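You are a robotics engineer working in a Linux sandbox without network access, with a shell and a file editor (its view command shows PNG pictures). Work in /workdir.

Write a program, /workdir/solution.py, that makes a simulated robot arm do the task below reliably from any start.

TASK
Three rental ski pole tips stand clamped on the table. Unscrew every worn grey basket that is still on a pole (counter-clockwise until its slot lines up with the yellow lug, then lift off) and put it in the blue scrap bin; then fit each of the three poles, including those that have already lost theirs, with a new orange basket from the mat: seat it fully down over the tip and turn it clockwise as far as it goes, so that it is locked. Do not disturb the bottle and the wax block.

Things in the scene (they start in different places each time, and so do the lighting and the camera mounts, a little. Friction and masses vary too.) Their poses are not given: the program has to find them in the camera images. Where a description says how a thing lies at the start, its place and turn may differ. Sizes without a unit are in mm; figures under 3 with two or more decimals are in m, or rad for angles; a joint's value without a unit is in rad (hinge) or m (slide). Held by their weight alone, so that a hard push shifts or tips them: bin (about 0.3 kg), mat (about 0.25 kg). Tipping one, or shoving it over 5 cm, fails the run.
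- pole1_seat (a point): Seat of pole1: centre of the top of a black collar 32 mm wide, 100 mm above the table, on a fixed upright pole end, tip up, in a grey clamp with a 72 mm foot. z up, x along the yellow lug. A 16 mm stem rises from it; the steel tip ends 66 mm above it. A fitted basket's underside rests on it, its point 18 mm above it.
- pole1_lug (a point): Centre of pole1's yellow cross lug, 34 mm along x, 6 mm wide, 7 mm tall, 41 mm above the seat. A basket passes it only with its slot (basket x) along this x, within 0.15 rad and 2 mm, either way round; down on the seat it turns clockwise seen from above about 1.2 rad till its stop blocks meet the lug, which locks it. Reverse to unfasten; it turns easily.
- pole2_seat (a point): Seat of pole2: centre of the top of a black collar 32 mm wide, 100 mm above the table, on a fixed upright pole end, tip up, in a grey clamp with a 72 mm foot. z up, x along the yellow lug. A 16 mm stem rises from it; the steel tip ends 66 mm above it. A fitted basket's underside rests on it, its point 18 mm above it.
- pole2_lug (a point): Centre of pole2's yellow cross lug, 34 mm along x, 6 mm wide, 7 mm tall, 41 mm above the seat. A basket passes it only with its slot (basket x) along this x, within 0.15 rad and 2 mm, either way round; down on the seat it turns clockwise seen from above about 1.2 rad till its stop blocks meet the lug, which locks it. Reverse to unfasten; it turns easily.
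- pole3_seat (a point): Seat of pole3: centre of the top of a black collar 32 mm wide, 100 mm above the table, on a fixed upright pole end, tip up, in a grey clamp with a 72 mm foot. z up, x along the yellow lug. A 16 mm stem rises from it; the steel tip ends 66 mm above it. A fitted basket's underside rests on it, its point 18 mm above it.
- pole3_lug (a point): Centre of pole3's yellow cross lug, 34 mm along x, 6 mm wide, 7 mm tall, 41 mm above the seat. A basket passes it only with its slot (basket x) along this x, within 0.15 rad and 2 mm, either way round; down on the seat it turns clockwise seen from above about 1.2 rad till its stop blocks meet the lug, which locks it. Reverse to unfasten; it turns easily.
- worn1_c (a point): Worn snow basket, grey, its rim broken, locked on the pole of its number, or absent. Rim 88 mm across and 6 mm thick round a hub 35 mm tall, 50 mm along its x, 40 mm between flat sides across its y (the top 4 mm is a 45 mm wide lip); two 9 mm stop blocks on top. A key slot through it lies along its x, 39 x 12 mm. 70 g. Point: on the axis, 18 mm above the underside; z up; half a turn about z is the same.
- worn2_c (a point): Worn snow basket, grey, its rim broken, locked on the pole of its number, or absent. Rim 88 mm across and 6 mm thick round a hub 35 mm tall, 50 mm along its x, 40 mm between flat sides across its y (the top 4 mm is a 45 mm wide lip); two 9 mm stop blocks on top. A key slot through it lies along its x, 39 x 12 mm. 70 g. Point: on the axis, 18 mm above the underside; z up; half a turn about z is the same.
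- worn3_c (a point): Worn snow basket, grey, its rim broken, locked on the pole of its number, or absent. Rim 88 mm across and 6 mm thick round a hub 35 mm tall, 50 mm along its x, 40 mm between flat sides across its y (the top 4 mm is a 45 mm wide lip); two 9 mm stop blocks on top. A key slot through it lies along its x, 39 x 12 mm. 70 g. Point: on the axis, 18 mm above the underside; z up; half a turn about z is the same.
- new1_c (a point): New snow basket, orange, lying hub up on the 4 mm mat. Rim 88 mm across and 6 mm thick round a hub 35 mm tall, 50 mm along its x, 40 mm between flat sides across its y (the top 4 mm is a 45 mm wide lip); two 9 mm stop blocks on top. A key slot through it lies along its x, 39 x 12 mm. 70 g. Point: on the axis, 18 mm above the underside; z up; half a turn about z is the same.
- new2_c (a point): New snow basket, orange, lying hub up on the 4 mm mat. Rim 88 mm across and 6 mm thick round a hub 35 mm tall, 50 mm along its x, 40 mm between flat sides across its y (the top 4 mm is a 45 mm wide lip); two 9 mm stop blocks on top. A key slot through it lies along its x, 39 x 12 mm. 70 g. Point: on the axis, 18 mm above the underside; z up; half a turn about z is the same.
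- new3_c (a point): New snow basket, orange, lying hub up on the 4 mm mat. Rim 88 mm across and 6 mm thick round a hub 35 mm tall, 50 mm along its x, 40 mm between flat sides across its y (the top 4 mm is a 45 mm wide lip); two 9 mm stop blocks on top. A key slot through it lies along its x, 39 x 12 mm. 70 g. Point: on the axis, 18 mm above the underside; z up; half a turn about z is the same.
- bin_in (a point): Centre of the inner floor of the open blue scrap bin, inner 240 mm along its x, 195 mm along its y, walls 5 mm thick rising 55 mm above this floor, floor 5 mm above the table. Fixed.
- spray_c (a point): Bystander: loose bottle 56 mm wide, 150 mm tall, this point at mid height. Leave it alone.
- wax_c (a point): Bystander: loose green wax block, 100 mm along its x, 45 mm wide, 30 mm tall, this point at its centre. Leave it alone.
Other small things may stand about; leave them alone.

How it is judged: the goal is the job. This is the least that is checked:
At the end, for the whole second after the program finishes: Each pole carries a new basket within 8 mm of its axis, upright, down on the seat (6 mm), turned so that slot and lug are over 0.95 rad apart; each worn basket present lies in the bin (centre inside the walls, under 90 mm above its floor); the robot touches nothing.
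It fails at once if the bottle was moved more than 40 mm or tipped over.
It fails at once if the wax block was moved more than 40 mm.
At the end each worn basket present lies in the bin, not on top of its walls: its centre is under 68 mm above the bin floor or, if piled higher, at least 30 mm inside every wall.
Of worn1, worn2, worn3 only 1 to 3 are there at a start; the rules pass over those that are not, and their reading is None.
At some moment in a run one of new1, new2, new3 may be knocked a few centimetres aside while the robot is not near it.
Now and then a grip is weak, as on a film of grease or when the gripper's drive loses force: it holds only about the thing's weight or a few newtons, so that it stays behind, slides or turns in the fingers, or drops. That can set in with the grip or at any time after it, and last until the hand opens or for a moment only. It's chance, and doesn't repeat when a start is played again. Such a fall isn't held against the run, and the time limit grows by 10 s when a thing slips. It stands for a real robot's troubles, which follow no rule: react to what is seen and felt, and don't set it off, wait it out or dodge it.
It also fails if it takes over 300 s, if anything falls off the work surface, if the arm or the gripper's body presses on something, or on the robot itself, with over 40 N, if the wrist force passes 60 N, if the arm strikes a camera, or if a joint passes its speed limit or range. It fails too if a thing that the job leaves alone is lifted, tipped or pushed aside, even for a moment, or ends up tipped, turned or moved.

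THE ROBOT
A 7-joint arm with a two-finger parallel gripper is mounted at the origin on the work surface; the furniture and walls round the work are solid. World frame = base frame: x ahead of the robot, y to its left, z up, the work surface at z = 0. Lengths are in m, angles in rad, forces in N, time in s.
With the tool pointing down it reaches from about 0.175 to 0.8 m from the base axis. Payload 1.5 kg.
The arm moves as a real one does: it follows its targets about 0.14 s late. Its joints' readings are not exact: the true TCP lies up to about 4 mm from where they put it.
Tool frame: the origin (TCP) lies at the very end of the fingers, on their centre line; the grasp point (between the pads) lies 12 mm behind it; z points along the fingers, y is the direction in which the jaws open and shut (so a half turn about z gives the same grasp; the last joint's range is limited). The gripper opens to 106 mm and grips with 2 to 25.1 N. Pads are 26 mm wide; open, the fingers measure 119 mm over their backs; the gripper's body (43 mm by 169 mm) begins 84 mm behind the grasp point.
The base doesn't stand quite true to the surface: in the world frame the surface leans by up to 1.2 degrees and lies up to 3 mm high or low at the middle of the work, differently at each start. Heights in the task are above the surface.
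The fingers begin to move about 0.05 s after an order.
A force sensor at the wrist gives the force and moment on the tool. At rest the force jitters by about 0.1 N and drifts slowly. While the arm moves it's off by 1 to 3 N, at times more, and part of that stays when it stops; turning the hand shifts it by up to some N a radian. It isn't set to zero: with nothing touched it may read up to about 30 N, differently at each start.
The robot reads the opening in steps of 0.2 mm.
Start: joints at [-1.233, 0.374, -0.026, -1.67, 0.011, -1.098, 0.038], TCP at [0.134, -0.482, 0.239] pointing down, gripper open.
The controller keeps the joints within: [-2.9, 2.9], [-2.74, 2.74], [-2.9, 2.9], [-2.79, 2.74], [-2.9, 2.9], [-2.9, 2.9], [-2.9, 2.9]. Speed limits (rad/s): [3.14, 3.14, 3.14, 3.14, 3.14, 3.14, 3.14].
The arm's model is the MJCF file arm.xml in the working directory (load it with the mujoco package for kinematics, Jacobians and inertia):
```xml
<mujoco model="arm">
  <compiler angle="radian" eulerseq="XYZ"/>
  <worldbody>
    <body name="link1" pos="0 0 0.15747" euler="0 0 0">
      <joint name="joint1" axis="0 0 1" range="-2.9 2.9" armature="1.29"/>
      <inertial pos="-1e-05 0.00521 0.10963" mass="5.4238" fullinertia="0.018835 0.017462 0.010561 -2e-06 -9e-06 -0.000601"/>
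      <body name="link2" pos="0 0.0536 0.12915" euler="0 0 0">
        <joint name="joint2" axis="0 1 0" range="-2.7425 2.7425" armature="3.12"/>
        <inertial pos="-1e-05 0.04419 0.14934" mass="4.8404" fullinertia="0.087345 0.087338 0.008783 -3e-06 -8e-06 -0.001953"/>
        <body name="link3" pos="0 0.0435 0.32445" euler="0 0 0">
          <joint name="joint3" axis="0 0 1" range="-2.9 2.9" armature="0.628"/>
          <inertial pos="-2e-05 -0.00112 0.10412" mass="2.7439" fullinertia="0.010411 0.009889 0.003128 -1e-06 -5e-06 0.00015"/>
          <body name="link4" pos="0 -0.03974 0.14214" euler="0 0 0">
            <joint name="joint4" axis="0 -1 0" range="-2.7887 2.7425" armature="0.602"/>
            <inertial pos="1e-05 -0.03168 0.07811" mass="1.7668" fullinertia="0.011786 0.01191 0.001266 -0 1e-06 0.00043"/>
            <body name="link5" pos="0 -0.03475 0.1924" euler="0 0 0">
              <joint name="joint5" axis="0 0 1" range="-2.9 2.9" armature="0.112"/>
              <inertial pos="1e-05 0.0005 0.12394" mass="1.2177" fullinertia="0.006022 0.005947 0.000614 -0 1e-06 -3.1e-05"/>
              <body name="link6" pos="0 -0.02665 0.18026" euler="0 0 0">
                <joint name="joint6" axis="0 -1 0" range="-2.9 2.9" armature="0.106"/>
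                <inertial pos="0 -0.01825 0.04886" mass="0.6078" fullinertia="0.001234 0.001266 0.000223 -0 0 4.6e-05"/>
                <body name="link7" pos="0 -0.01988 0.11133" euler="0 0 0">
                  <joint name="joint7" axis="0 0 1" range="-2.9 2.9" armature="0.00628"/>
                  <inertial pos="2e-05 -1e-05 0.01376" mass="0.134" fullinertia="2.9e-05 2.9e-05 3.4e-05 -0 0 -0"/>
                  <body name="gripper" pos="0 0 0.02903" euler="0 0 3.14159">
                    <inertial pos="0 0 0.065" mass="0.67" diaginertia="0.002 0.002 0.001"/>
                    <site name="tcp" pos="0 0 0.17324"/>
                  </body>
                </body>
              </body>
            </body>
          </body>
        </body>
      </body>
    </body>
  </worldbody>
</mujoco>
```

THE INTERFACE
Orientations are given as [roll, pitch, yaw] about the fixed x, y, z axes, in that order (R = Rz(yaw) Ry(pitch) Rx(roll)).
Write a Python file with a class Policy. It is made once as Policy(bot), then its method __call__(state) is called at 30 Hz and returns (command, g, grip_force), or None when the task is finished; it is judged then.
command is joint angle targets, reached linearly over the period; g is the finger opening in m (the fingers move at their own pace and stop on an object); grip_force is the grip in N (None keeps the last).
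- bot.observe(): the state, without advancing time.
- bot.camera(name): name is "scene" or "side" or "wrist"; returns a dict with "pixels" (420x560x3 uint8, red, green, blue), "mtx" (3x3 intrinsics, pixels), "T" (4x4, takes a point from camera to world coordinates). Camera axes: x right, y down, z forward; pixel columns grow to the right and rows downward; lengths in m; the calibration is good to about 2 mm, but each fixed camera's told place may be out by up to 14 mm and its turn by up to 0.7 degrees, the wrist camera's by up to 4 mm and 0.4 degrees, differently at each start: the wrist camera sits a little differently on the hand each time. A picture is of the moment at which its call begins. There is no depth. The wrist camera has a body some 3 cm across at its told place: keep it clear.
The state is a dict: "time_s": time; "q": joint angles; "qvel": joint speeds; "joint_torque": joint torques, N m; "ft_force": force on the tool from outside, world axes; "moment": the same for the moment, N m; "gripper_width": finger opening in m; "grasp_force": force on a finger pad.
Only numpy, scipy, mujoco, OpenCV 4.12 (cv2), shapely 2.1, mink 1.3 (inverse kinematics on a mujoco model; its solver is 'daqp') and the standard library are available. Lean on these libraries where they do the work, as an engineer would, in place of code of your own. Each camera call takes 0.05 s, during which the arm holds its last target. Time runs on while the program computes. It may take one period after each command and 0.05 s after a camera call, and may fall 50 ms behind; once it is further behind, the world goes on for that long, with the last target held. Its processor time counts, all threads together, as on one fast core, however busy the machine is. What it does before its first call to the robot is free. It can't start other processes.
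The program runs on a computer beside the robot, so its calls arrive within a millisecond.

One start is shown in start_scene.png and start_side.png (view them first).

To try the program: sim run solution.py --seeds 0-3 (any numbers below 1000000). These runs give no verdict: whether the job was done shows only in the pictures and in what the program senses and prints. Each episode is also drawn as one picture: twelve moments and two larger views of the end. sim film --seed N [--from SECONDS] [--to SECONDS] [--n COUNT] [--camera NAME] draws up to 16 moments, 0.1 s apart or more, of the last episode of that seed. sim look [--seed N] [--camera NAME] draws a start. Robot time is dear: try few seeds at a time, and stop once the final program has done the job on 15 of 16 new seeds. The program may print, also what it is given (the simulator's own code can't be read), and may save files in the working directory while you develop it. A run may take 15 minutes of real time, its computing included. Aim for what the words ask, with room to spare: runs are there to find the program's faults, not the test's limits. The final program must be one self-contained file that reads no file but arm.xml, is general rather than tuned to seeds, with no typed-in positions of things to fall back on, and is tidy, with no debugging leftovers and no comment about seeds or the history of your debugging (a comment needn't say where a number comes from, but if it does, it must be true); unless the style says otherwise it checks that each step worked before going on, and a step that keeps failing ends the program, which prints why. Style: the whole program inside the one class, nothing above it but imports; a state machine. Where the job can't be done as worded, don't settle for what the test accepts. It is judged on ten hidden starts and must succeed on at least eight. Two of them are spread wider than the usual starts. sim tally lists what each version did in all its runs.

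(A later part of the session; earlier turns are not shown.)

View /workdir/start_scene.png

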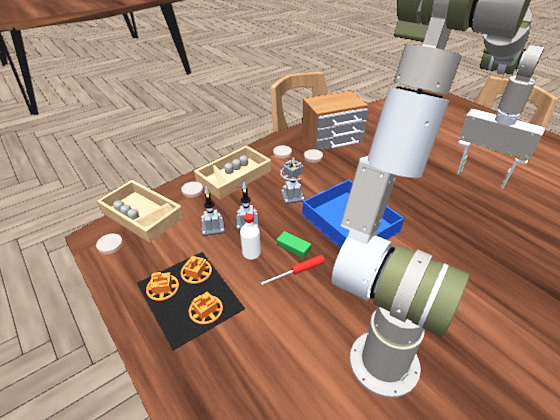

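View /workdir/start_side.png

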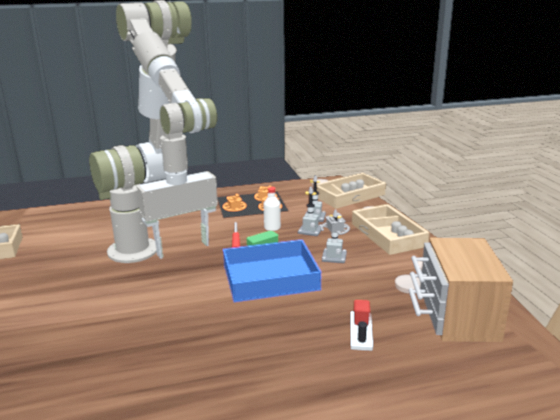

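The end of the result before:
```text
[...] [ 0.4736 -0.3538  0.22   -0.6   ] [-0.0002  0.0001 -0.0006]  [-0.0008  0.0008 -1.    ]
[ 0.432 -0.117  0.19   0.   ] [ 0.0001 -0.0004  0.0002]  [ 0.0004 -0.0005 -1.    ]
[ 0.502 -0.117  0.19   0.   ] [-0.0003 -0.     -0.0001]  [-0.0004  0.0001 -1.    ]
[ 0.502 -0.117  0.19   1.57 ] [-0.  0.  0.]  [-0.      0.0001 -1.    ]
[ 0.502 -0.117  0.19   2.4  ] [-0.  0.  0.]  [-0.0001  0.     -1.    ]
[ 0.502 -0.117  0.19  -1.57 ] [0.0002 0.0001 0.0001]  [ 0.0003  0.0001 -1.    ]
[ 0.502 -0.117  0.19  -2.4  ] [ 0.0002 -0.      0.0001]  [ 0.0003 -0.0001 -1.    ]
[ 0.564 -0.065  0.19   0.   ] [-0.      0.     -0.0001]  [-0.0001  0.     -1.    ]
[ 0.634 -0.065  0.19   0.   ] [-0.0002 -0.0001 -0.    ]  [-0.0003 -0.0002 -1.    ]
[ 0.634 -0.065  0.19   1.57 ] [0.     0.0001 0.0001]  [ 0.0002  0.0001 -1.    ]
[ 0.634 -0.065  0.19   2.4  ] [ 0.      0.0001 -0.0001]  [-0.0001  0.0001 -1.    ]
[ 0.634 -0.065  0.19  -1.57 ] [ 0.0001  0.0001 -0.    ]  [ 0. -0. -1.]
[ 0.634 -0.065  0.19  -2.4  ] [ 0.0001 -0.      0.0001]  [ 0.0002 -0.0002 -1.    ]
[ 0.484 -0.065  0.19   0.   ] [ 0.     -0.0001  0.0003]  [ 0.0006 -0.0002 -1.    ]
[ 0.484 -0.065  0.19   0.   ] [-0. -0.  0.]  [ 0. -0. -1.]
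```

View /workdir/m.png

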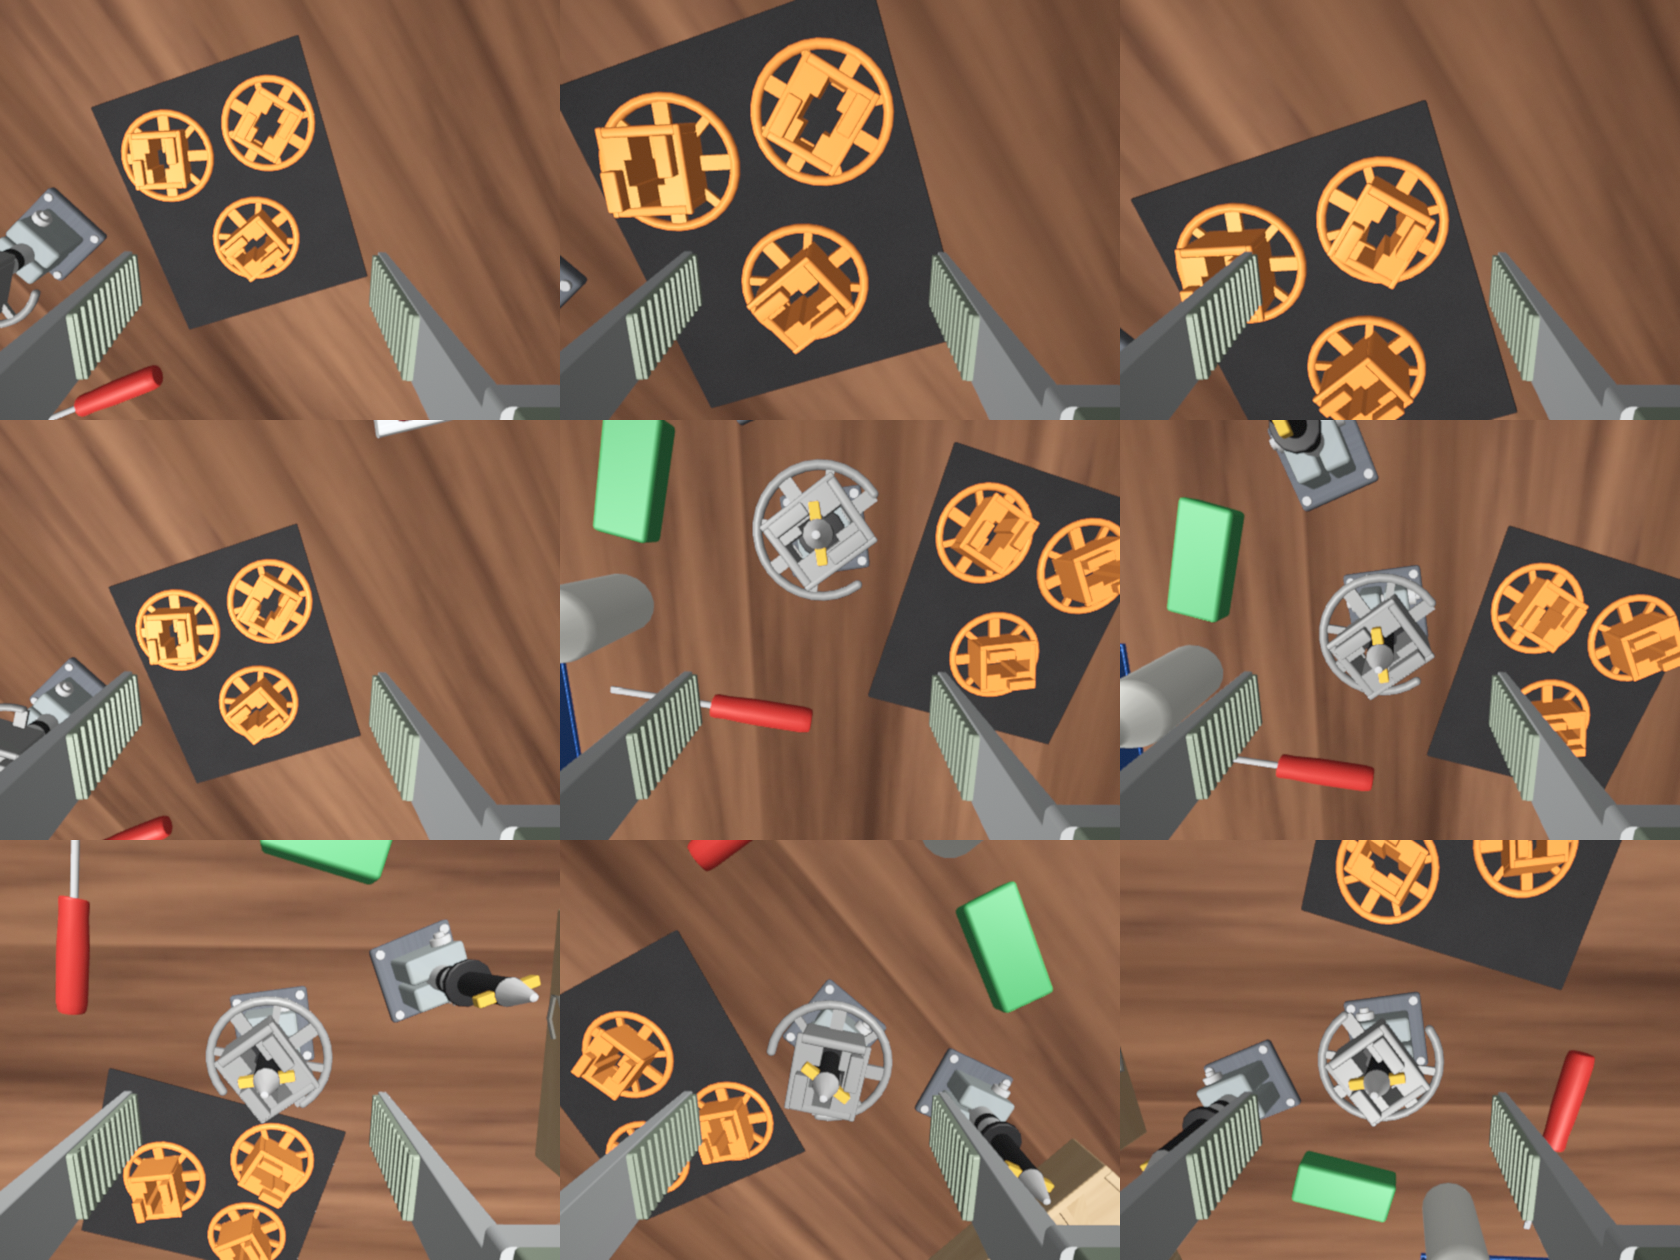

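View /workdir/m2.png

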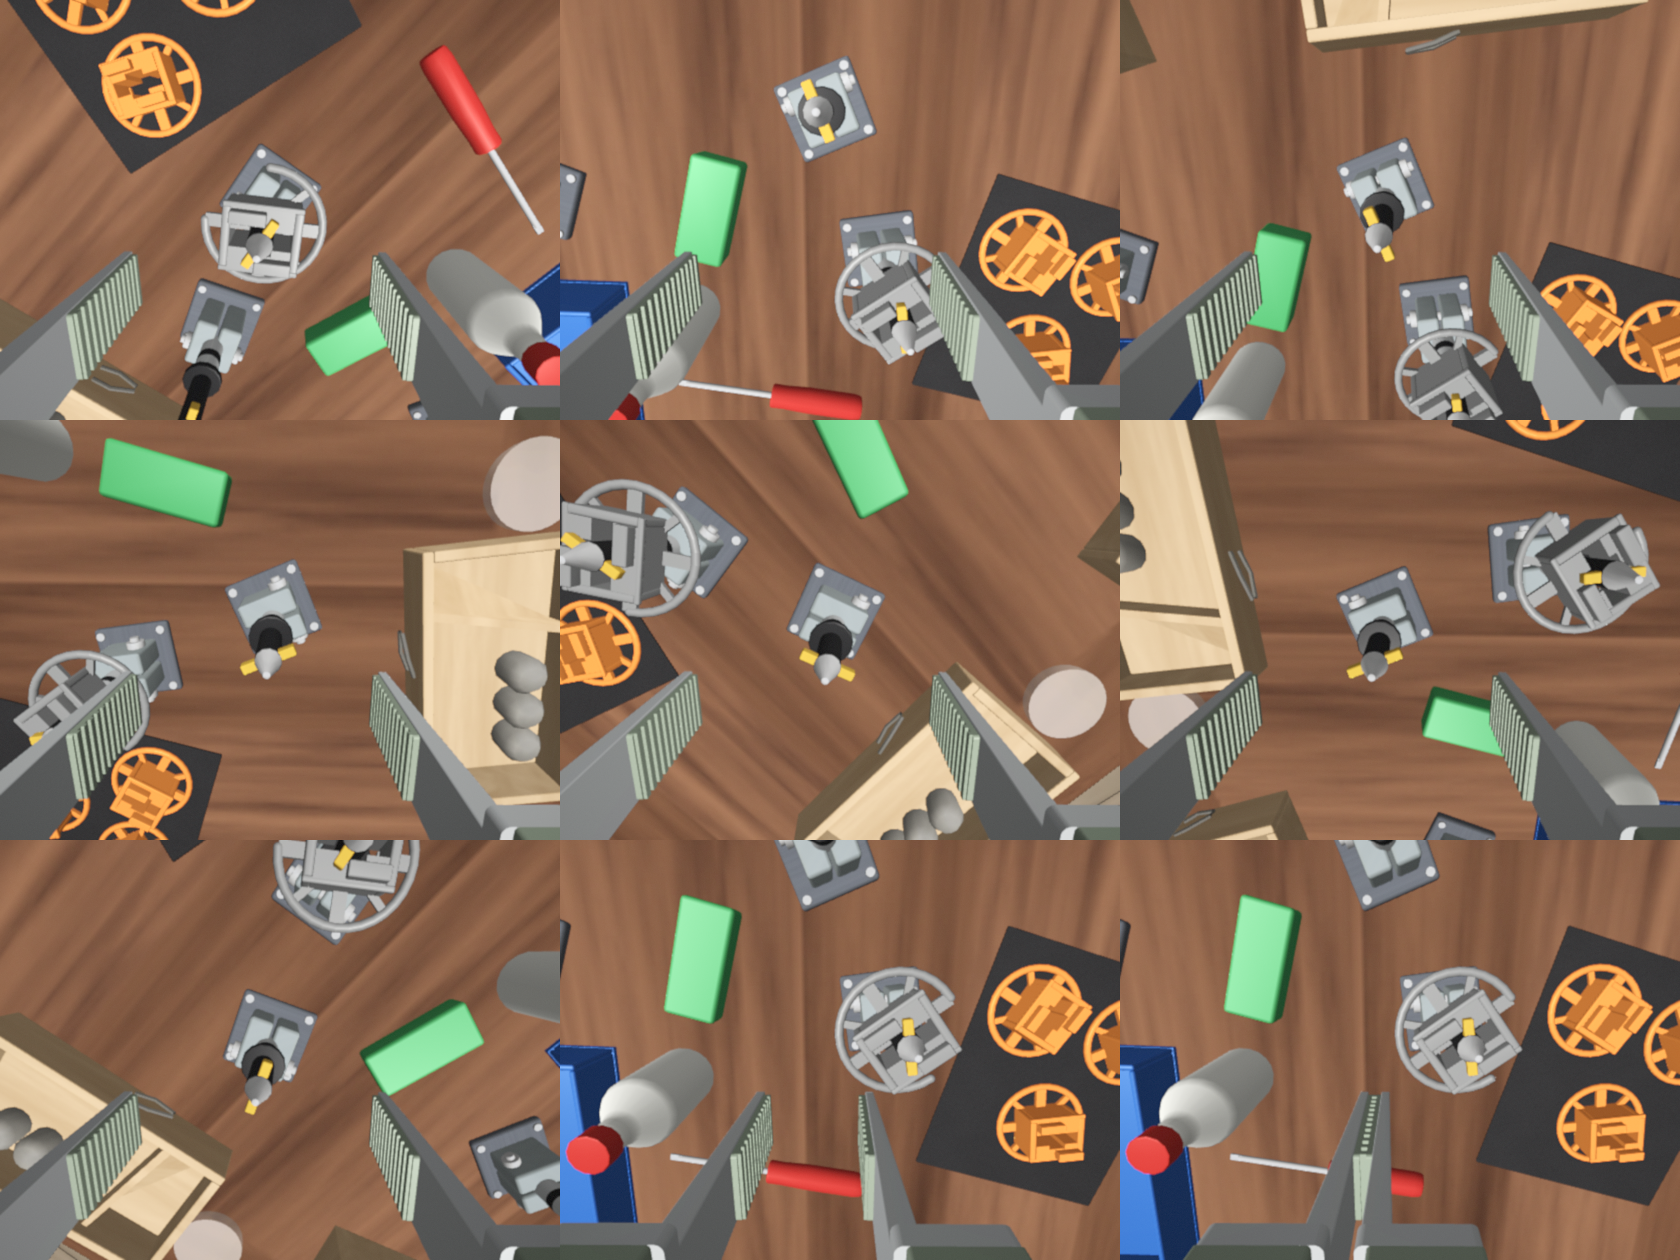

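```bash
cd /workdir; cat >> dev/u.py <<'E'
def rect(c,xy,z,yaw=0,half=0.05,res=0.000125):
    n=int(2*half/res); g=(np.arange(n)-n/2+.5)*res
    X,Y=np.meshgrid(g,-g); co,si=np.cos(yaw),np.sin(yaw)
    P=np.stack([xy[0]+co*X-si*Y,xy[1]+si*X+co*Y,0*X+z],-1).reshape(-1,3)
    uv=pj(c,P).reshape(n,n,2).astype(np.float32)
    im=cv2.remap(c['pixels'],uv[...,0],uv[...,1],cv2.INTER_CUBIC)
    for k in np.arange(-half,half,0.01):
        i=int(round(k/res+n/2)); im[i,::8]=(0,0,255); im[::8,i]=(0,0,255)
    return im
E
python -c "
from dev.u import *
sh,log=load(sorted(glob.glob('data/cu*'))[-1])
b=bp(sh[1],[262,111],0.008)[0];print(b)
w=bp(sh[4],[257,114],0.14)[0];print(w)
a=[rect(sh[1],b,0.039,-0.6-0.47),rect(sh[4],w,0.135,-0.6-0.33)]
z=lambda c,x,y:cv2.resize(c['pixels'][y-80:y+80,x-80:x+80],(800,800),interpolation=cv2.INTER_CUBIC)
cv2.imwrite('m.png',np.vstack([np.hstack(a),np.hstack([z(sh[1],100,160),z(sh[14],450,150)])])[...,::-1])
"
```

View /workdir/m.png

```text
[ 0.4736 -0.3555  0.008 ]
[ 0.5012 -0.1175  0.14  ]
```

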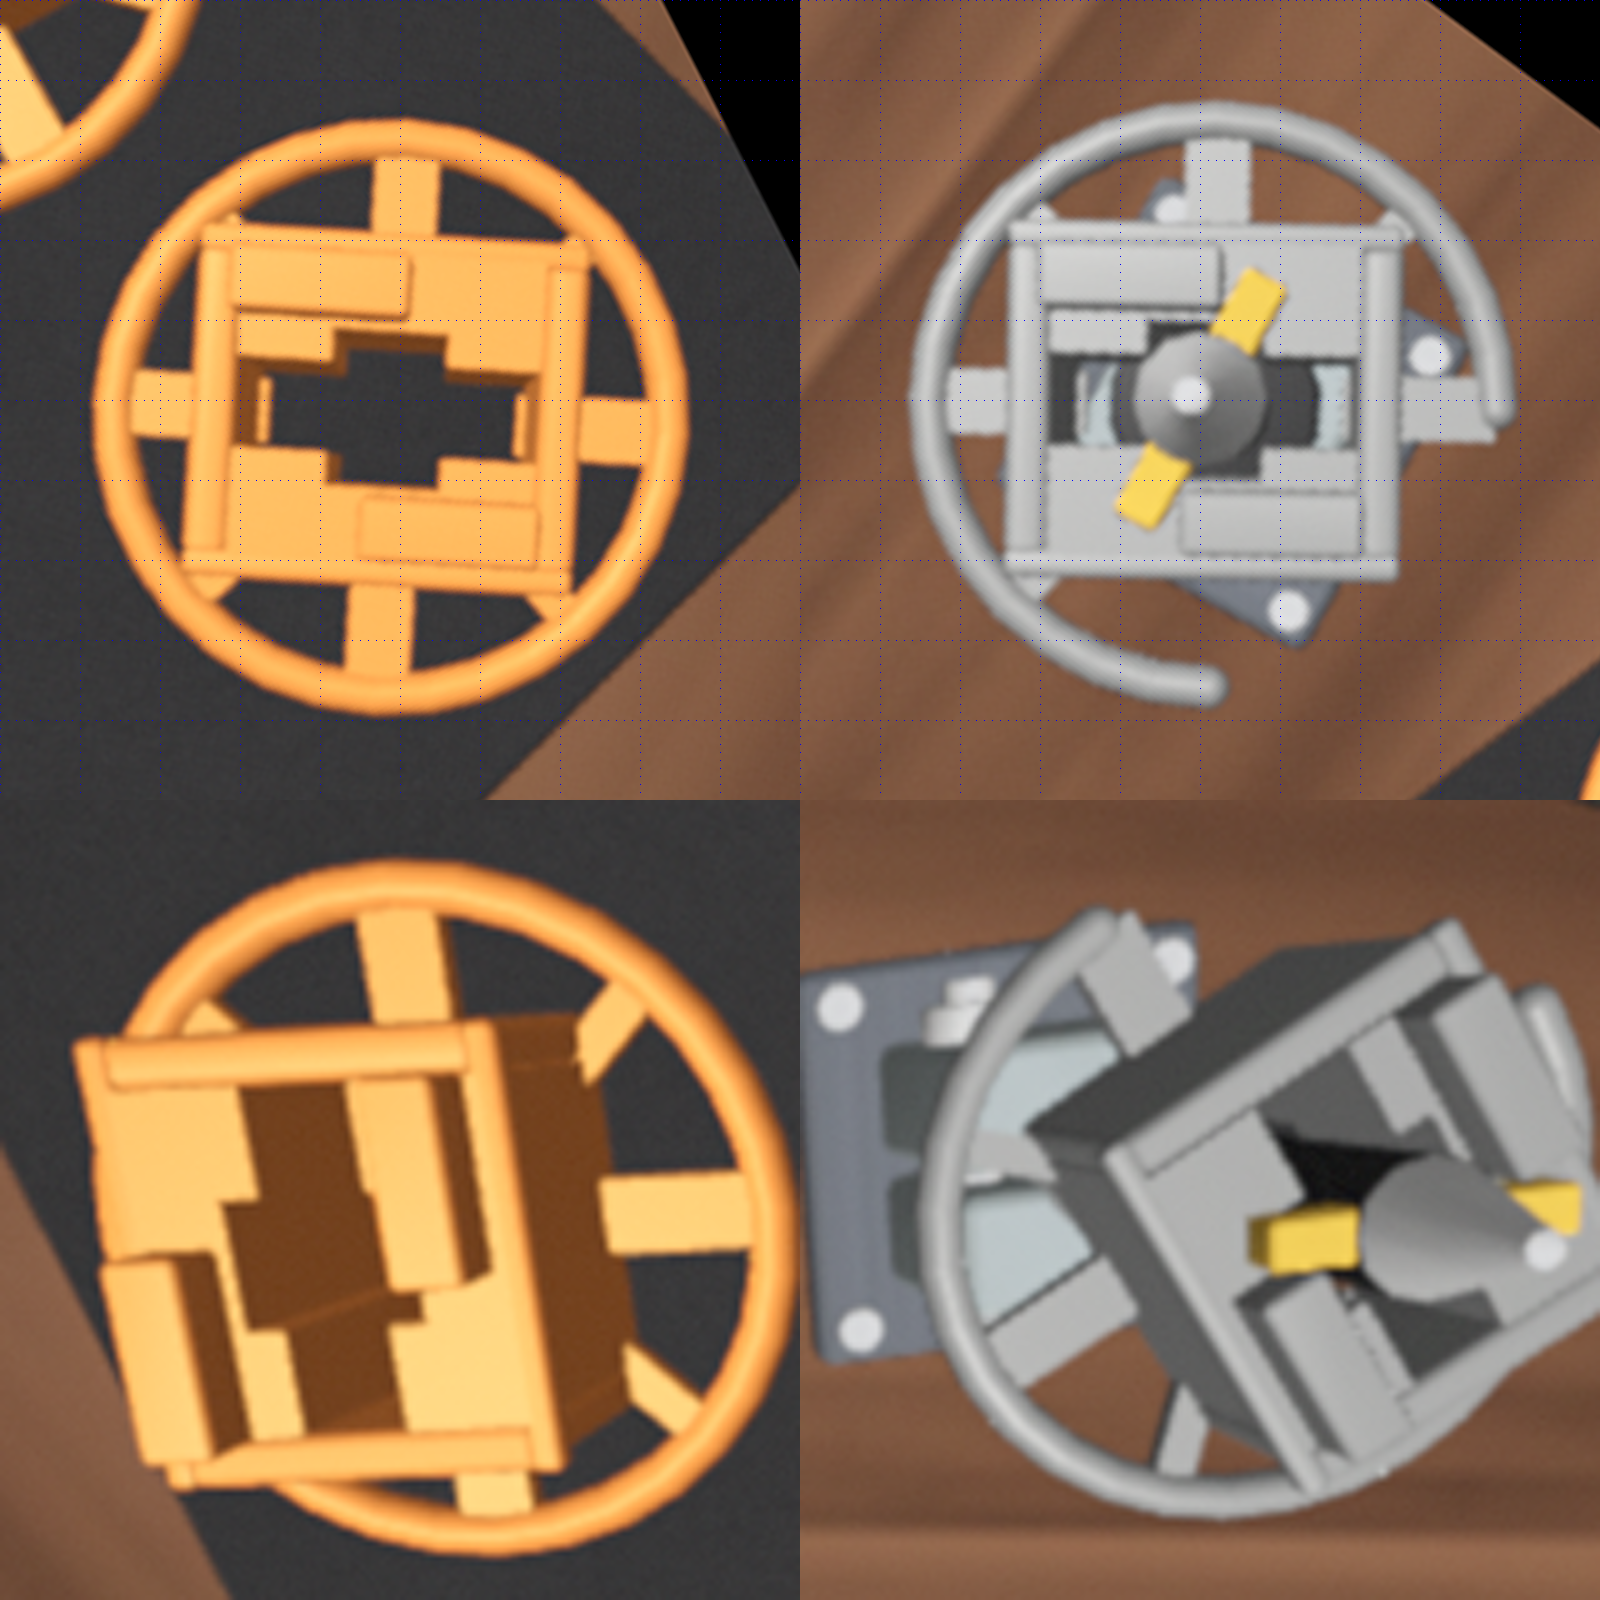

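```bash
cd /workdir; cat > dev/v1.py <<'E'
from dev.u import *
import shapely
from scipy.optimize import least_squares
from scipy.spatial.transform import Rotation as Rot
def se3(v):
    T=np.eye(4);T[:3,:3]=Rot.from_rotvec(v[3:]).as_matrix();T[:3,3]=v[:3];return T
def proj(K,C,P):
    p=(P-C[:3,3])@C[:3,:3]@K.T;return p[...,:2]/p[...,2:]
def tf(T,P): return P@T[:3,:3].T+T[:3,3]
def yellow(px):
    f=px.astype(np.float32); return np.minimum(f[...,0],f[...,1])-f[...,2]
def lugmodel(eye):
    P=[];D=[]
    for s in(-1,1):
        for y in(-1,1):
            z=-3.5 if y*eye[1]>0.003 else 3.5
            for x in np.linspace(10,15.5,5): P.append([s*x,3*y,z]);D.append([1,0,0])
        z=-3.5 if s*eye[0]>0.017 else 3.5
        for y in np.linspace(-1.6,1.6,4): P.append([s*17,y,z]);D.append([0,1,0])
    return np.array(P)/1000,np.array(D,float)
def search(im,uv,n,k):
    t=np.arange(-k-1,k+1.01,0.5)
    g=(uv[:,None]+t[None,:,None]*n[:,None]).astype(np.float32)
    s=cv2.remap(im,g[...,0],g[...,1],cv2.INTER_LINEAR).reshape(len(uv),len(t),-1)
    e=np.linalg.norm(s[:,2:]-s[:,:-2],axis=2);t=t[1:-1]
    i=np.argmax(e[:,1:-1]*np.exp(-.5*(t[1:-1]/k)**2),1)+1
    idx=np.clip(i[:,None]+np.arange(-2,3),0,len(t)-1)
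    w=np.take_along_axis(e,idx,1);w=np.maximum(w-.5*w.max(1,keepdims=True),0)+1e-9
    return (w*t[idx]).sum(1)/w.sum(1),e[np.arange(len(e)),i]
sh,log=load(sorted(glob.glob('data/cu*'))[-1])
for c in sh[:6]: print((np.linalg.inv(c['F'])@c['T'])[:3,3])
views=[(c,0) for c in sh[4:10]]+[(c,1) for c in sh[10:16]]
x=np.r_[np.zeros(6),0.502,-0.117,0.141,0.13,0.634,-0.065,0.141,0.4]
def pose(x,j): v=x[6+4*j:10+4*j];return se3(np.r_[v[:3],0,0,v[3]])
a=np.linspace(0,6.28,16);cone=np.vstack([np.c_[.0085*np.cos(a),.0085*np.sin(a),0*a+z] for z in(-.0035,.005)]+[np.c_[.003*np.cos(a),.003*np.sin(a),0*a+.024]])
for k in(6,4,3,2,2,2):
    obs=[]
    for c,j in views:
        C=c['T']@se3(x[:6]);O=pose(x,j)
        P,D=lugmodel(tf(np.linalg.inv(O),C[:3,3]))
        uv=proj(c['mtx'],C,tf(O,P));d=proj(c['mtx'],C,tf(O,P+D*1e-3))-uv;n=d[:,::-1]*[1,-1]/np.linalg.norm(d,axis=1)[:,None]
        off,e=search(yellow(c['pixels']),uv,n,k)
        h=shapely.multipoints(proj(c['mtx'],C,tf(O,cone))).convex_hull
        ok=(e>12)&~shapely.contains_xy(h,*uv.T)
        obs.append((c,j,P[ok],(uv+off[:,None]*n)[ok],n[ok]))
    def res(x,parts=False):
        r=[((proj(c['mtx'],c['T']@se3(x[:6]),tf(pose(x,j),P))-m)*n).sum(1) for c,j,P,m,n in obs]
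        return r if parts else np.concatenate(r+[x[:3]/.003*.5,x[3:6]/.005*.5])
    x=least_squares(res,x,loss='soft_l1',f_scale=.5,x_scale=.001).x
    print(x,np.abs(res(x)).mean())
for (c,j,P,m,n) in obs:
    r=least_squares(lambda v:((proj(c['mtx'],c['T']@se3(x[:6]),tf(se3(np.r_[v[:2],0,0,0,0])@pose(x,j)@se3(np.r_[0,0,0,0,0,v[2]]),P))-m)*n).sum(1),np.zeros(3),loss='soft_l1',f_scale=.5,x_scale=.001)
    print(c['pose'],len(P),r.x*[1000,1000,1],np.abs(r.fun).mean())
E
python -m dev.v1
python -c "
from dev.u import *
sh,log=load(sorted(glob.glob('data/cu*'))[-1])
t=np.array([l['time_s'] for l in log])
for l in log[::15]: print(round(l['time_s'],1),l['pose'],l['ft_force'],l['moment'],l['gripper_width'],l['grasp_force'])
" | tail -60
```

View /workdir/pics/film_6_2.png

```text
[ 0.0713  0.0136 -0.154 ]
[ 0.0713  0.0136 -0.154 ]
[ 0.0713  0.0135 -0.154 ]
[ 0.0713  0.0136 -0.154 ]
[ 0.0713  0.0136 -0.1541]
[ 0.0713  0.0136 -0.154 ]
[-0.0073  0.0032  0.0007  0.0295  0.0292  0.0005  0.5038 -0.1164  0.1388  0.1438  0.6369 -0.0638  0.1382  0.3947] 1.9191546914271567
[-0.0022  0.0049  0.0008  0.0437  0.0041 -0.0041  0.5051 -0.1161  0.1352  0.147   0.6381 -0.0637  0.1371  0.3948] 0.5853630733969515
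[-0.0035  0.0047  0.0008  0.0426  0.0104 -0.0025  0.5051 -0.1161  0.1353  0.1437  0.6381 -0.0637  0.1371  0.3945] 0.5244911933012555
[-0.0028  0.0042  0.0007  0.0401  0.0071 -0.0033  0.5051 -0.1161  0.1353  0.1437  0.6381 -0.0637  0.1371  0.3943] 0.49582117897246986
[-0.0034  0.0041  0.0007  0.04    0.0098 -0.0027  0.5051 -0.1161  0.1353  0.1435  0.6381 -0.0637  0.1371  0.3938] 0.4954256625679182
[-0.0028  0.0041  0.0007  0.04    0.0072 -0.0034  0.5051 -0.1161  0.1353  0.1438  0.6381 -0.0637  0.1371  0.3943] 0.4945445889090084
[ 0.432 -0.117  0.19   0.   ] 28 [0.2971 0.1272 0.0003] 0.35200031044951263
[ 0.502 -0.117  0.19   0.   ] 26 [-0.4297 -0.0273  0.0068] 0.6631360485233818
[ 0.502 -0.117  0.19   1.57 ] 28 [-0.0521 -0.2793 -0.0112] 0.5199809130359736
[ 0.502 -0.117  0.19   2.4  ] 28 [-0.1331 -0.1128 -0.0003] 0.6222118383597784
[ 0.502 -0.117  0.19  -1.57 ] 28 [-0.2843  0.0211 -0.003 ] 0.9323679234514641
[ 0.502 -0.117  0.19  -2.4  ] 26 [-0.0124  0.1179 -0.0152] 0.8934173635279848
[ 0.564 -0.065  0.19   0.   ] 28 [0.3247 0.0044 0.0035] 0.29425734186051233
[ 0.634 -0.065  0.19   0.   ] 28 [-0.1028  0.1246  0.0019] 0.334367632441367
[ 0.634 -0.065  0.19   1.57 ] 28 [ 0.0222 -0.0655 -0.004 ] 0.09661801489376408
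[ 0.634 -0.065  0.19   2.4  ] 28 [0.0034 0.0325 0.0001] 0.1782986705549623
[ 0.634 -0.065  0.19  -1.57 ] 28 [ 0.0368  0.0438 -0.0039] 0.3288489557543146
[ 0.634 -0.065  0.19  -2.4  ] 26 [-0.3066 -0.0732 -0.0009] 0.23128149288126532
11.8 [ 0.502  -0.117   0.19    2.3773] [ -0.2291  -3.599  -11.6313] [-0.0972  0.1392 -0.0394] 0.10608 0.0
12.3 [ 0.502 -0.117  0.19   2.4  ] [ -0.2883  -3.1921 -12.1588] [-0.1025  0.1391 -0.0268] 0.10608 0.0
12.9 [ 0.502  -0.117   0.19    2.3968] [ -0.5552  -2.9768 -12.1126] [-0.1073  0.1219 -0.0228] 0.10608 0.0
13.4 [ 0.502 -0.117  0.19   2.314] [ -0.4625  -3.2228 -11.8985] [-0.0793  0.12   -0.0311] 0.10608 0.0
13.9 [ 0.502  -0.117   0.19    2.0525] [ -0.2815  -2.8695 -11.7762] [-0.0658  0.1394 -0.0452] 0.10608 0.0
14.4 [ 0.502  -0.117   0.19    1.5914] [ -0.2481  -3.4878 -12.623 ] [ 0.0125  0.1856 -0.0316] 0.10608 0.0
14.9 [ 0.502  -0.117   0.19    0.9717] [ -0.4321  -2.964  -11.868 ] [ 0.1138  0.154  -0.0327] 0.10608 0.0
15.4 [ 0.502  -0.117   0.19    0.2738] [ -0.5822  -2.9748 -11.6186] [ 0.2127  0.065  -0.0321] 0.10608 0.0
15.9 [ 0.502  -0.117   0.19   -0.4041] [  0.2145  -2.3676 -11.9797] [ 0.2124 -0.0581  0.007 ] 0.10608 0.0
16.4 [ 0.502  -0.117   0.19   -0.9683] [  0.2274  -3.2595 -12.1454] [ 0.1462 -0.1613  0.0262] 0.10608 0.0
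16.9 [ 0.502  -0.117   0.19   -1.3515] [ -0.5723  -3.4669 -10.929 ] [ 0.0591 -0.1988  0.0507] 0.10608 0.0
17.4 [ 0.502  -0.117   0.19   -1.5348] [ -0.4546  -2.9694 -12.1003] [ 0.0513 -0.1941  0.0227] 0.10608 0.0
17.9 [ 0.502 -0.117  0.19  -1.57 ] [ -0.5889  -3.0681 -12.0381] [ 0.0309 -0.1795  0.0446] 0.10608 0.0
18.4 [ 0.502 -0.117  0.19  -1.57 ] [ -0.2526  -3.0285 -12.1299] [ 0.0237 -0.1797  0.046 ] 0.10608 0.0
18.9 [ 0.502  -0.117   0.19   -1.7442] [ -0.154   -2.6667 -12.2819] [-0.0134 -0.1698  0.0519] 0.10608 0.0
19.4 [ 0.502  -0.117   0.19   -2.3438] [ -0.4715  -2.9227 -12.3229] [-0.0926 -0.137   0.0348] 0.10608 0.0
19.9 [ 0.502 -0.117  0.19  -2.4  ] [ -0.1914  -3.2523 -12.1751] [-0.1027 -0.1172  0.0209] 0.10608 0.0
20.5 [ 0.5021 -0.1169  0.19   -2.3969] [ -0.3929  -3.0913 -12.1832] [-0.1123 -0.1146  0.036 ] 0.10608 0.0
21.0 [ 0.506  -0.1136  0.19   -2.2452] [ -0.271   -3.143  -11.7753] [-0.1117 -0.1238  0.0281] 0.10608 0.0
21.5 [ 0.518  -0.1036  0.19   -1.7802] [  0.2334  -3.0554 -12.3254] [-0.0489 -0.1699  0.0477] 0.10608 0.0
22.0 [ 0.5354 -0.089   0.19   -1.1064] [  0.2952  -3.6035 -12.052 ] [ 0.0545 -0.174   0.0439] 0.10608 0.0
22.5 [ 0.5519 -0.0751  0.19   -0.4673] [ -0.5067  -3.2229 -12.5047] [ 0.1708 -0.122   0.0468] 0.10608 0.0
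23.0 [ 0.5618 -0.0668  0.19   -0.0852] [ -1.0224  -3.4097 -11.8774] [ 0.1975 -0.0608 -0.0078] 0.10608 0.0
23.5 [ 0.564 -0.065  0.19  -0.   ] [ -0.6261  -3.0874 -11.639 ] [ 0.2224 -0.0243  0.0047] 0.10608 0.0
24.0 [ 0.564 -0.065  0.19   0.   ] [ -0.4523  -3.0357 -11.9241] [ 0.2073 -0.013   0.0089] 0.10608 0.0
24.6 [ 0.634 -0.065  0.19   0.   ] [  1.909   -3.2806 -12.0858] [ 0.2104 -0.1493  0.0122] 0.10608 0.0
25.1 [ 0.634 -0.065  0.19   0.   ] [ -0.4328  -3.1503 -12.1696] [ 0.2149 -0.0107  0.0064] 0.10608 0.0
25.6 [ 0.634  -0.065   0.19    0.1251] [ -0.4881  -3.2315 -11.7417] [ 0.2146 -0.0018 -0.0102] 0.10608 0.0
26.1 [ 0.634  -0.065   0.19    0.6903] [ -0.6718  -3.3264 -11.3819] [ 0.1838  0.0858 -0.0129] 0.10608 0.0
26.6 [ 0.634  -0.065   0.19    1.3337] [ -0.576   -2.7088 -12.2071] [ 0.1179  0.1578 -0.0405] 0.10608 0.0
27.1 [ 0.634  -0.065   0.19    1.5683] [ -0.4155  -2.6561 -12.1729] [ 0.0521  0.1839 -0.0468] 0.10608 0.0
27.6 [ 0.634 -0.065  0.19   1.57 ] [ -0.5938  -3.0752 -11.9933] [ 0.0362  0.1781 -0.0506] 0.10608 0.0
28.1 [ 0.634 -0.065  0.19   1.677] [ -0.7501  -3.2742 -12.2206] [ 0.0333  0.1948 -0.0476] 0.10608 0.0
28.6 [ 0.634 -0.065  0.19   2.293] [ -0.1211  -3.31   -12.1711] [-0.0708  0.1549 -0.0348] 0.10608 0.0
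29.1 [ 0.634 -0.065  0.19   2.4  ] [ -0.4779  -3.0492 -11.8904] [-0.1122  0.1177 -0.0414] 0.10608 0.0
29.7 [ 0.634  -0.065   0.19    2.3997] [ -0.4608  -3.0509 -12.1652] [-0.1027  0.1367 -0.033 ] 0.10608 0.0
30.2 [ 0.634  -0.065   0.19    2.3509] [ -0.6005  -3.0403 -12.0995] [-0.082   0.1275 -0.0397] 0.10608 0.0
30.7 [ 0.634  -0.065   0.19    2.1421] [ -1.2608  -3.1012 -12.0419] [-0.0905  0.1578 -0.0492] 0.10608 0.0
31.2 [ 0.634  -0.065   0.19    1.7325] [ -0.0709  -3.3432 -12.2292] [ 0.0039  0.1689 -0.0369] 0.10608 0.0
31.7 [ 0.634  -0.065   0.19    1.1484] [ -0.4312  -3.0057 -11.8881] [ 0.0885  0.1634 -0.0395] 0.10608 0.0
32.2 [ 0.634  -0.065   0.19    0.4621] [ -0.6799  -2.3693 -12.3782] [ 0.1793  0.0851 -0.0378] 0.10608 0.0
32.7 [ 0.634  -0.065   0.19   -0.2309] [ -0.8033  -3.048  -12.0194] [ 0.2198 -0.036   0.0279] 0.10608 0.0
33.2 [ 0.634  -0.065   0.19   -0.8335] [  0.2138  -3.2454 -12.6521] [ 0.1584 -0.1415  0.0418] 0.10608 0.0
33.7 [ 0.634  -0.065   0.19   -1.2691] [ -0.8722  -3.0204 -12.0483] [ 0.1029 -0.1647  0.0423] 0.10608 0.0
34.2 [ 0.634 -0.065  0.19  -1.504] [ -0.1873  -3.1523 -12.0053] [ 0.0157 -0.1755  0.0467] 0.10608 0.0
34.7 [ 0.634  -0.065   0.19   -1.5688] [ -0.4244  -3.1461 -12.4357] [ 0.0123 -0.1843  0.0479] 0.10608 0.0
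35.2 [ 0.634 -0.065  0.19  -1.57 ] [ -0.5336  -3.1732 -12.0536] [ 0.0144 -0.176   0.0484] 0.10608 0.0
35.8 [ 0.634  -0.065   0.19   -1.6262] [ -0.2579  -3.2003 -12.0117] [ 0.0099 -0.1939  0.0393] 0.10608 0.0
36.2 [ 0.634  -0.065   0.19   -2.2258] [ -0.1531  -2.5784 -12.1575] [-0.0516 -0.1551  0.0254] 0.10608 0.0
36.8 [ 0.634 -0.065  0.19  -2.4  ] [ -0.3351  -3.3236 -11.9173] [-0.1014 -0.1166  0.0277] 0.10608 0.0
37.3 [ 0.634 -0.065  0.19  -2.4  ] [ -0.3439  -3.3067 -12.0712] [-0.1032 -0.1153  0.0313] 0.10608 0.0
37.8 [ 0.6287 -0.065   0.19   -2.3148] [ -0.0864  -3.0374 -11.6708] [-0.1171 -0.1246  0.0503] 0.040188 0.0
38.3 [ 0.6048 -0.065   0.19   -1.9327] [ -1.6245  -3.5554 -12.4563] [-0.0765 -0.1556  0.0467] 0.039984 0.0
38.8 [ 0.5649 -0.065   0.19   -1.2936] [ -0.4696  -2.3868 -13.3093] [ 0.0173 -0.1725  0.0382] 0.039984 0.0
39.3 [ 0.5227 -0.065   0.19   -0.6198] [ -0.293   -3.1675 -12.2195] [ 0.1438 -0.1519  0.023 ] 0.039984 0.0
39.8 [ 0.4937 -0.065   0.19   -0.1548] [ -0.327   -2.8931 -11.2575] [ 0.1983 -0.0512  0.0113] 0.039984 0.0
40.3 [ 0.4842 -0.065   0.19   -0.0031] [ -0.3116  -2.5967 -12.4184] [ 0.2148 -0.0188 -0.0177] 0.039984 0.0
40.8 [ 0.484 -0.065  0.19   0.   ] [ -0.2376  -2.7184 -12.1486] [ 0.2276 -0.0208  0.0148] 0.039984 0.0
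41.4 [ 0.484 -0.065  0.19   0.   ] [ -0.3217  -2.8906 -12.0664] [ 0.2219 -0.0044  0.0114] 0.008772 0.0
41.9 [ 0.484 -0.065  0.19   0.   ] [ -0.1979  -3.0857 -12.0195] [ 0.2034 -0.0127 -0.0031] 0.000408 0.0
```

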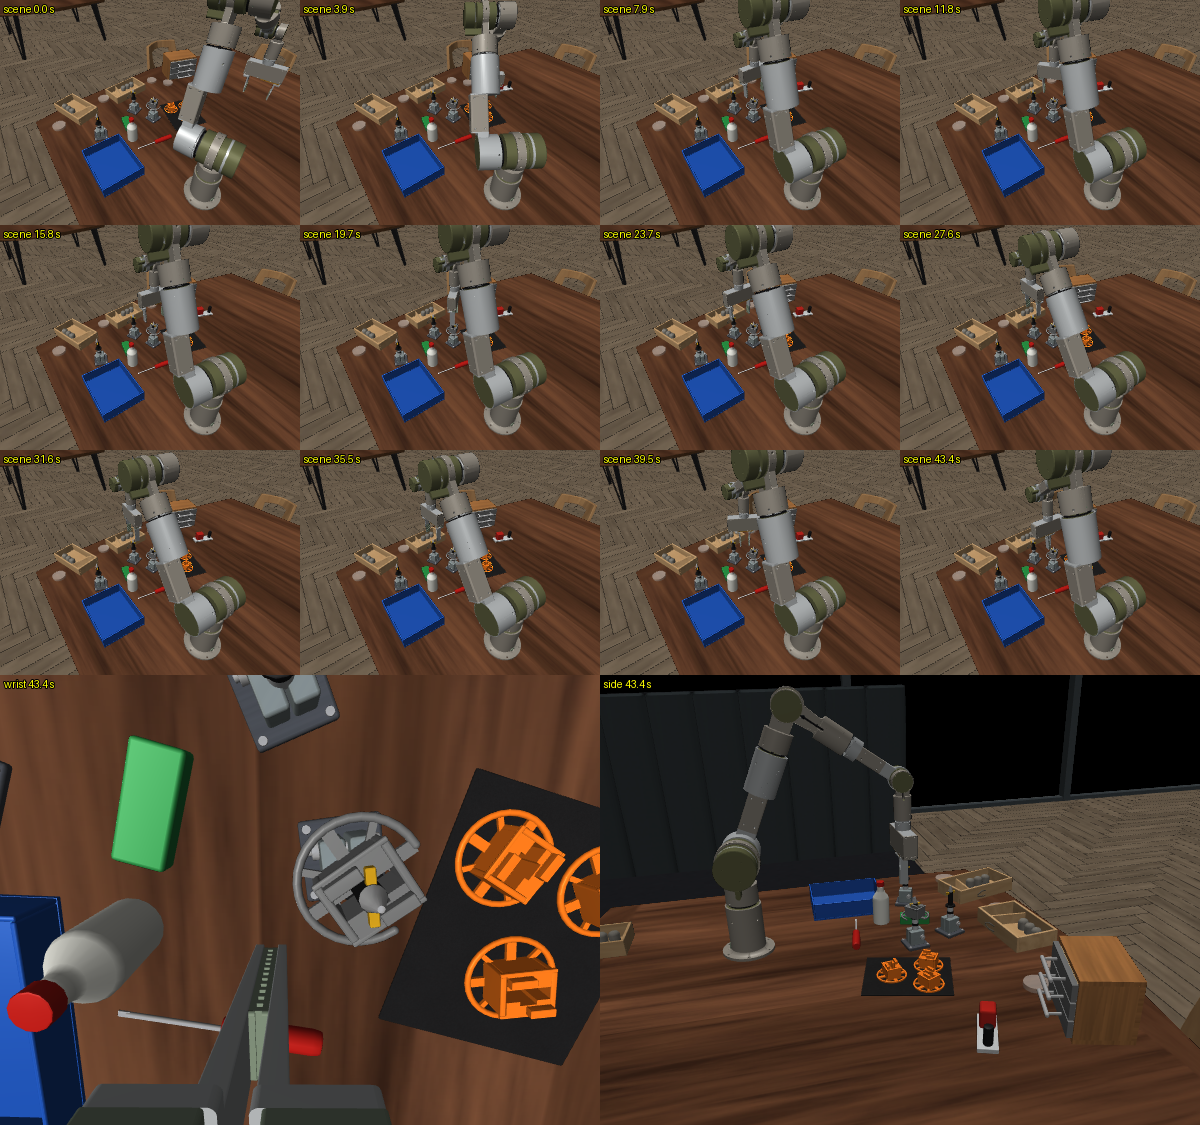

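```bash
cd /workdir; cat >> dev/v1.py <<'E'
tiles=[]
for (c,j,P,m,n) in obs:
    C=c['T']@se3(x[:6]);u=proj(c['mtx'],C,tf(pose(x,j),P));o=(u.mean(0)-40).astype(int)
    im=cv2.resize(c['pixels'][o[1]:o[1]+80,o[0]:o[0]+80],(400,400),interpolation=cv2.INTER_CUBIC)
    for a,b in zip(u,m):
        cv2.circle(im,tuple(((a-o+.5)*5).astype(int)),1,(255,0,0),-1);cv2.circle(im,tuple(((b-o+.5)*5).astype(int)),1,(0,0,255),-1)
    tiles.append(im)
c=sh[11]['pixels']
fing=np.hstack([cv2.resize(c[240:400,a:a+160],(800,800),interpolation=cv2.INTER_CUBIC) for a in (20,320)])
cv2.imwrite('m.png',np.vstack([np.hstack(tiles[i:i+4]) for i in(0,4,8)])[...,::-1])
cv2.imwrite('m2.png',fing[...,::-1])
E
python -m dev.v1 >/dev/null
```

View /workdir/m.png

View /workdir/m2.png

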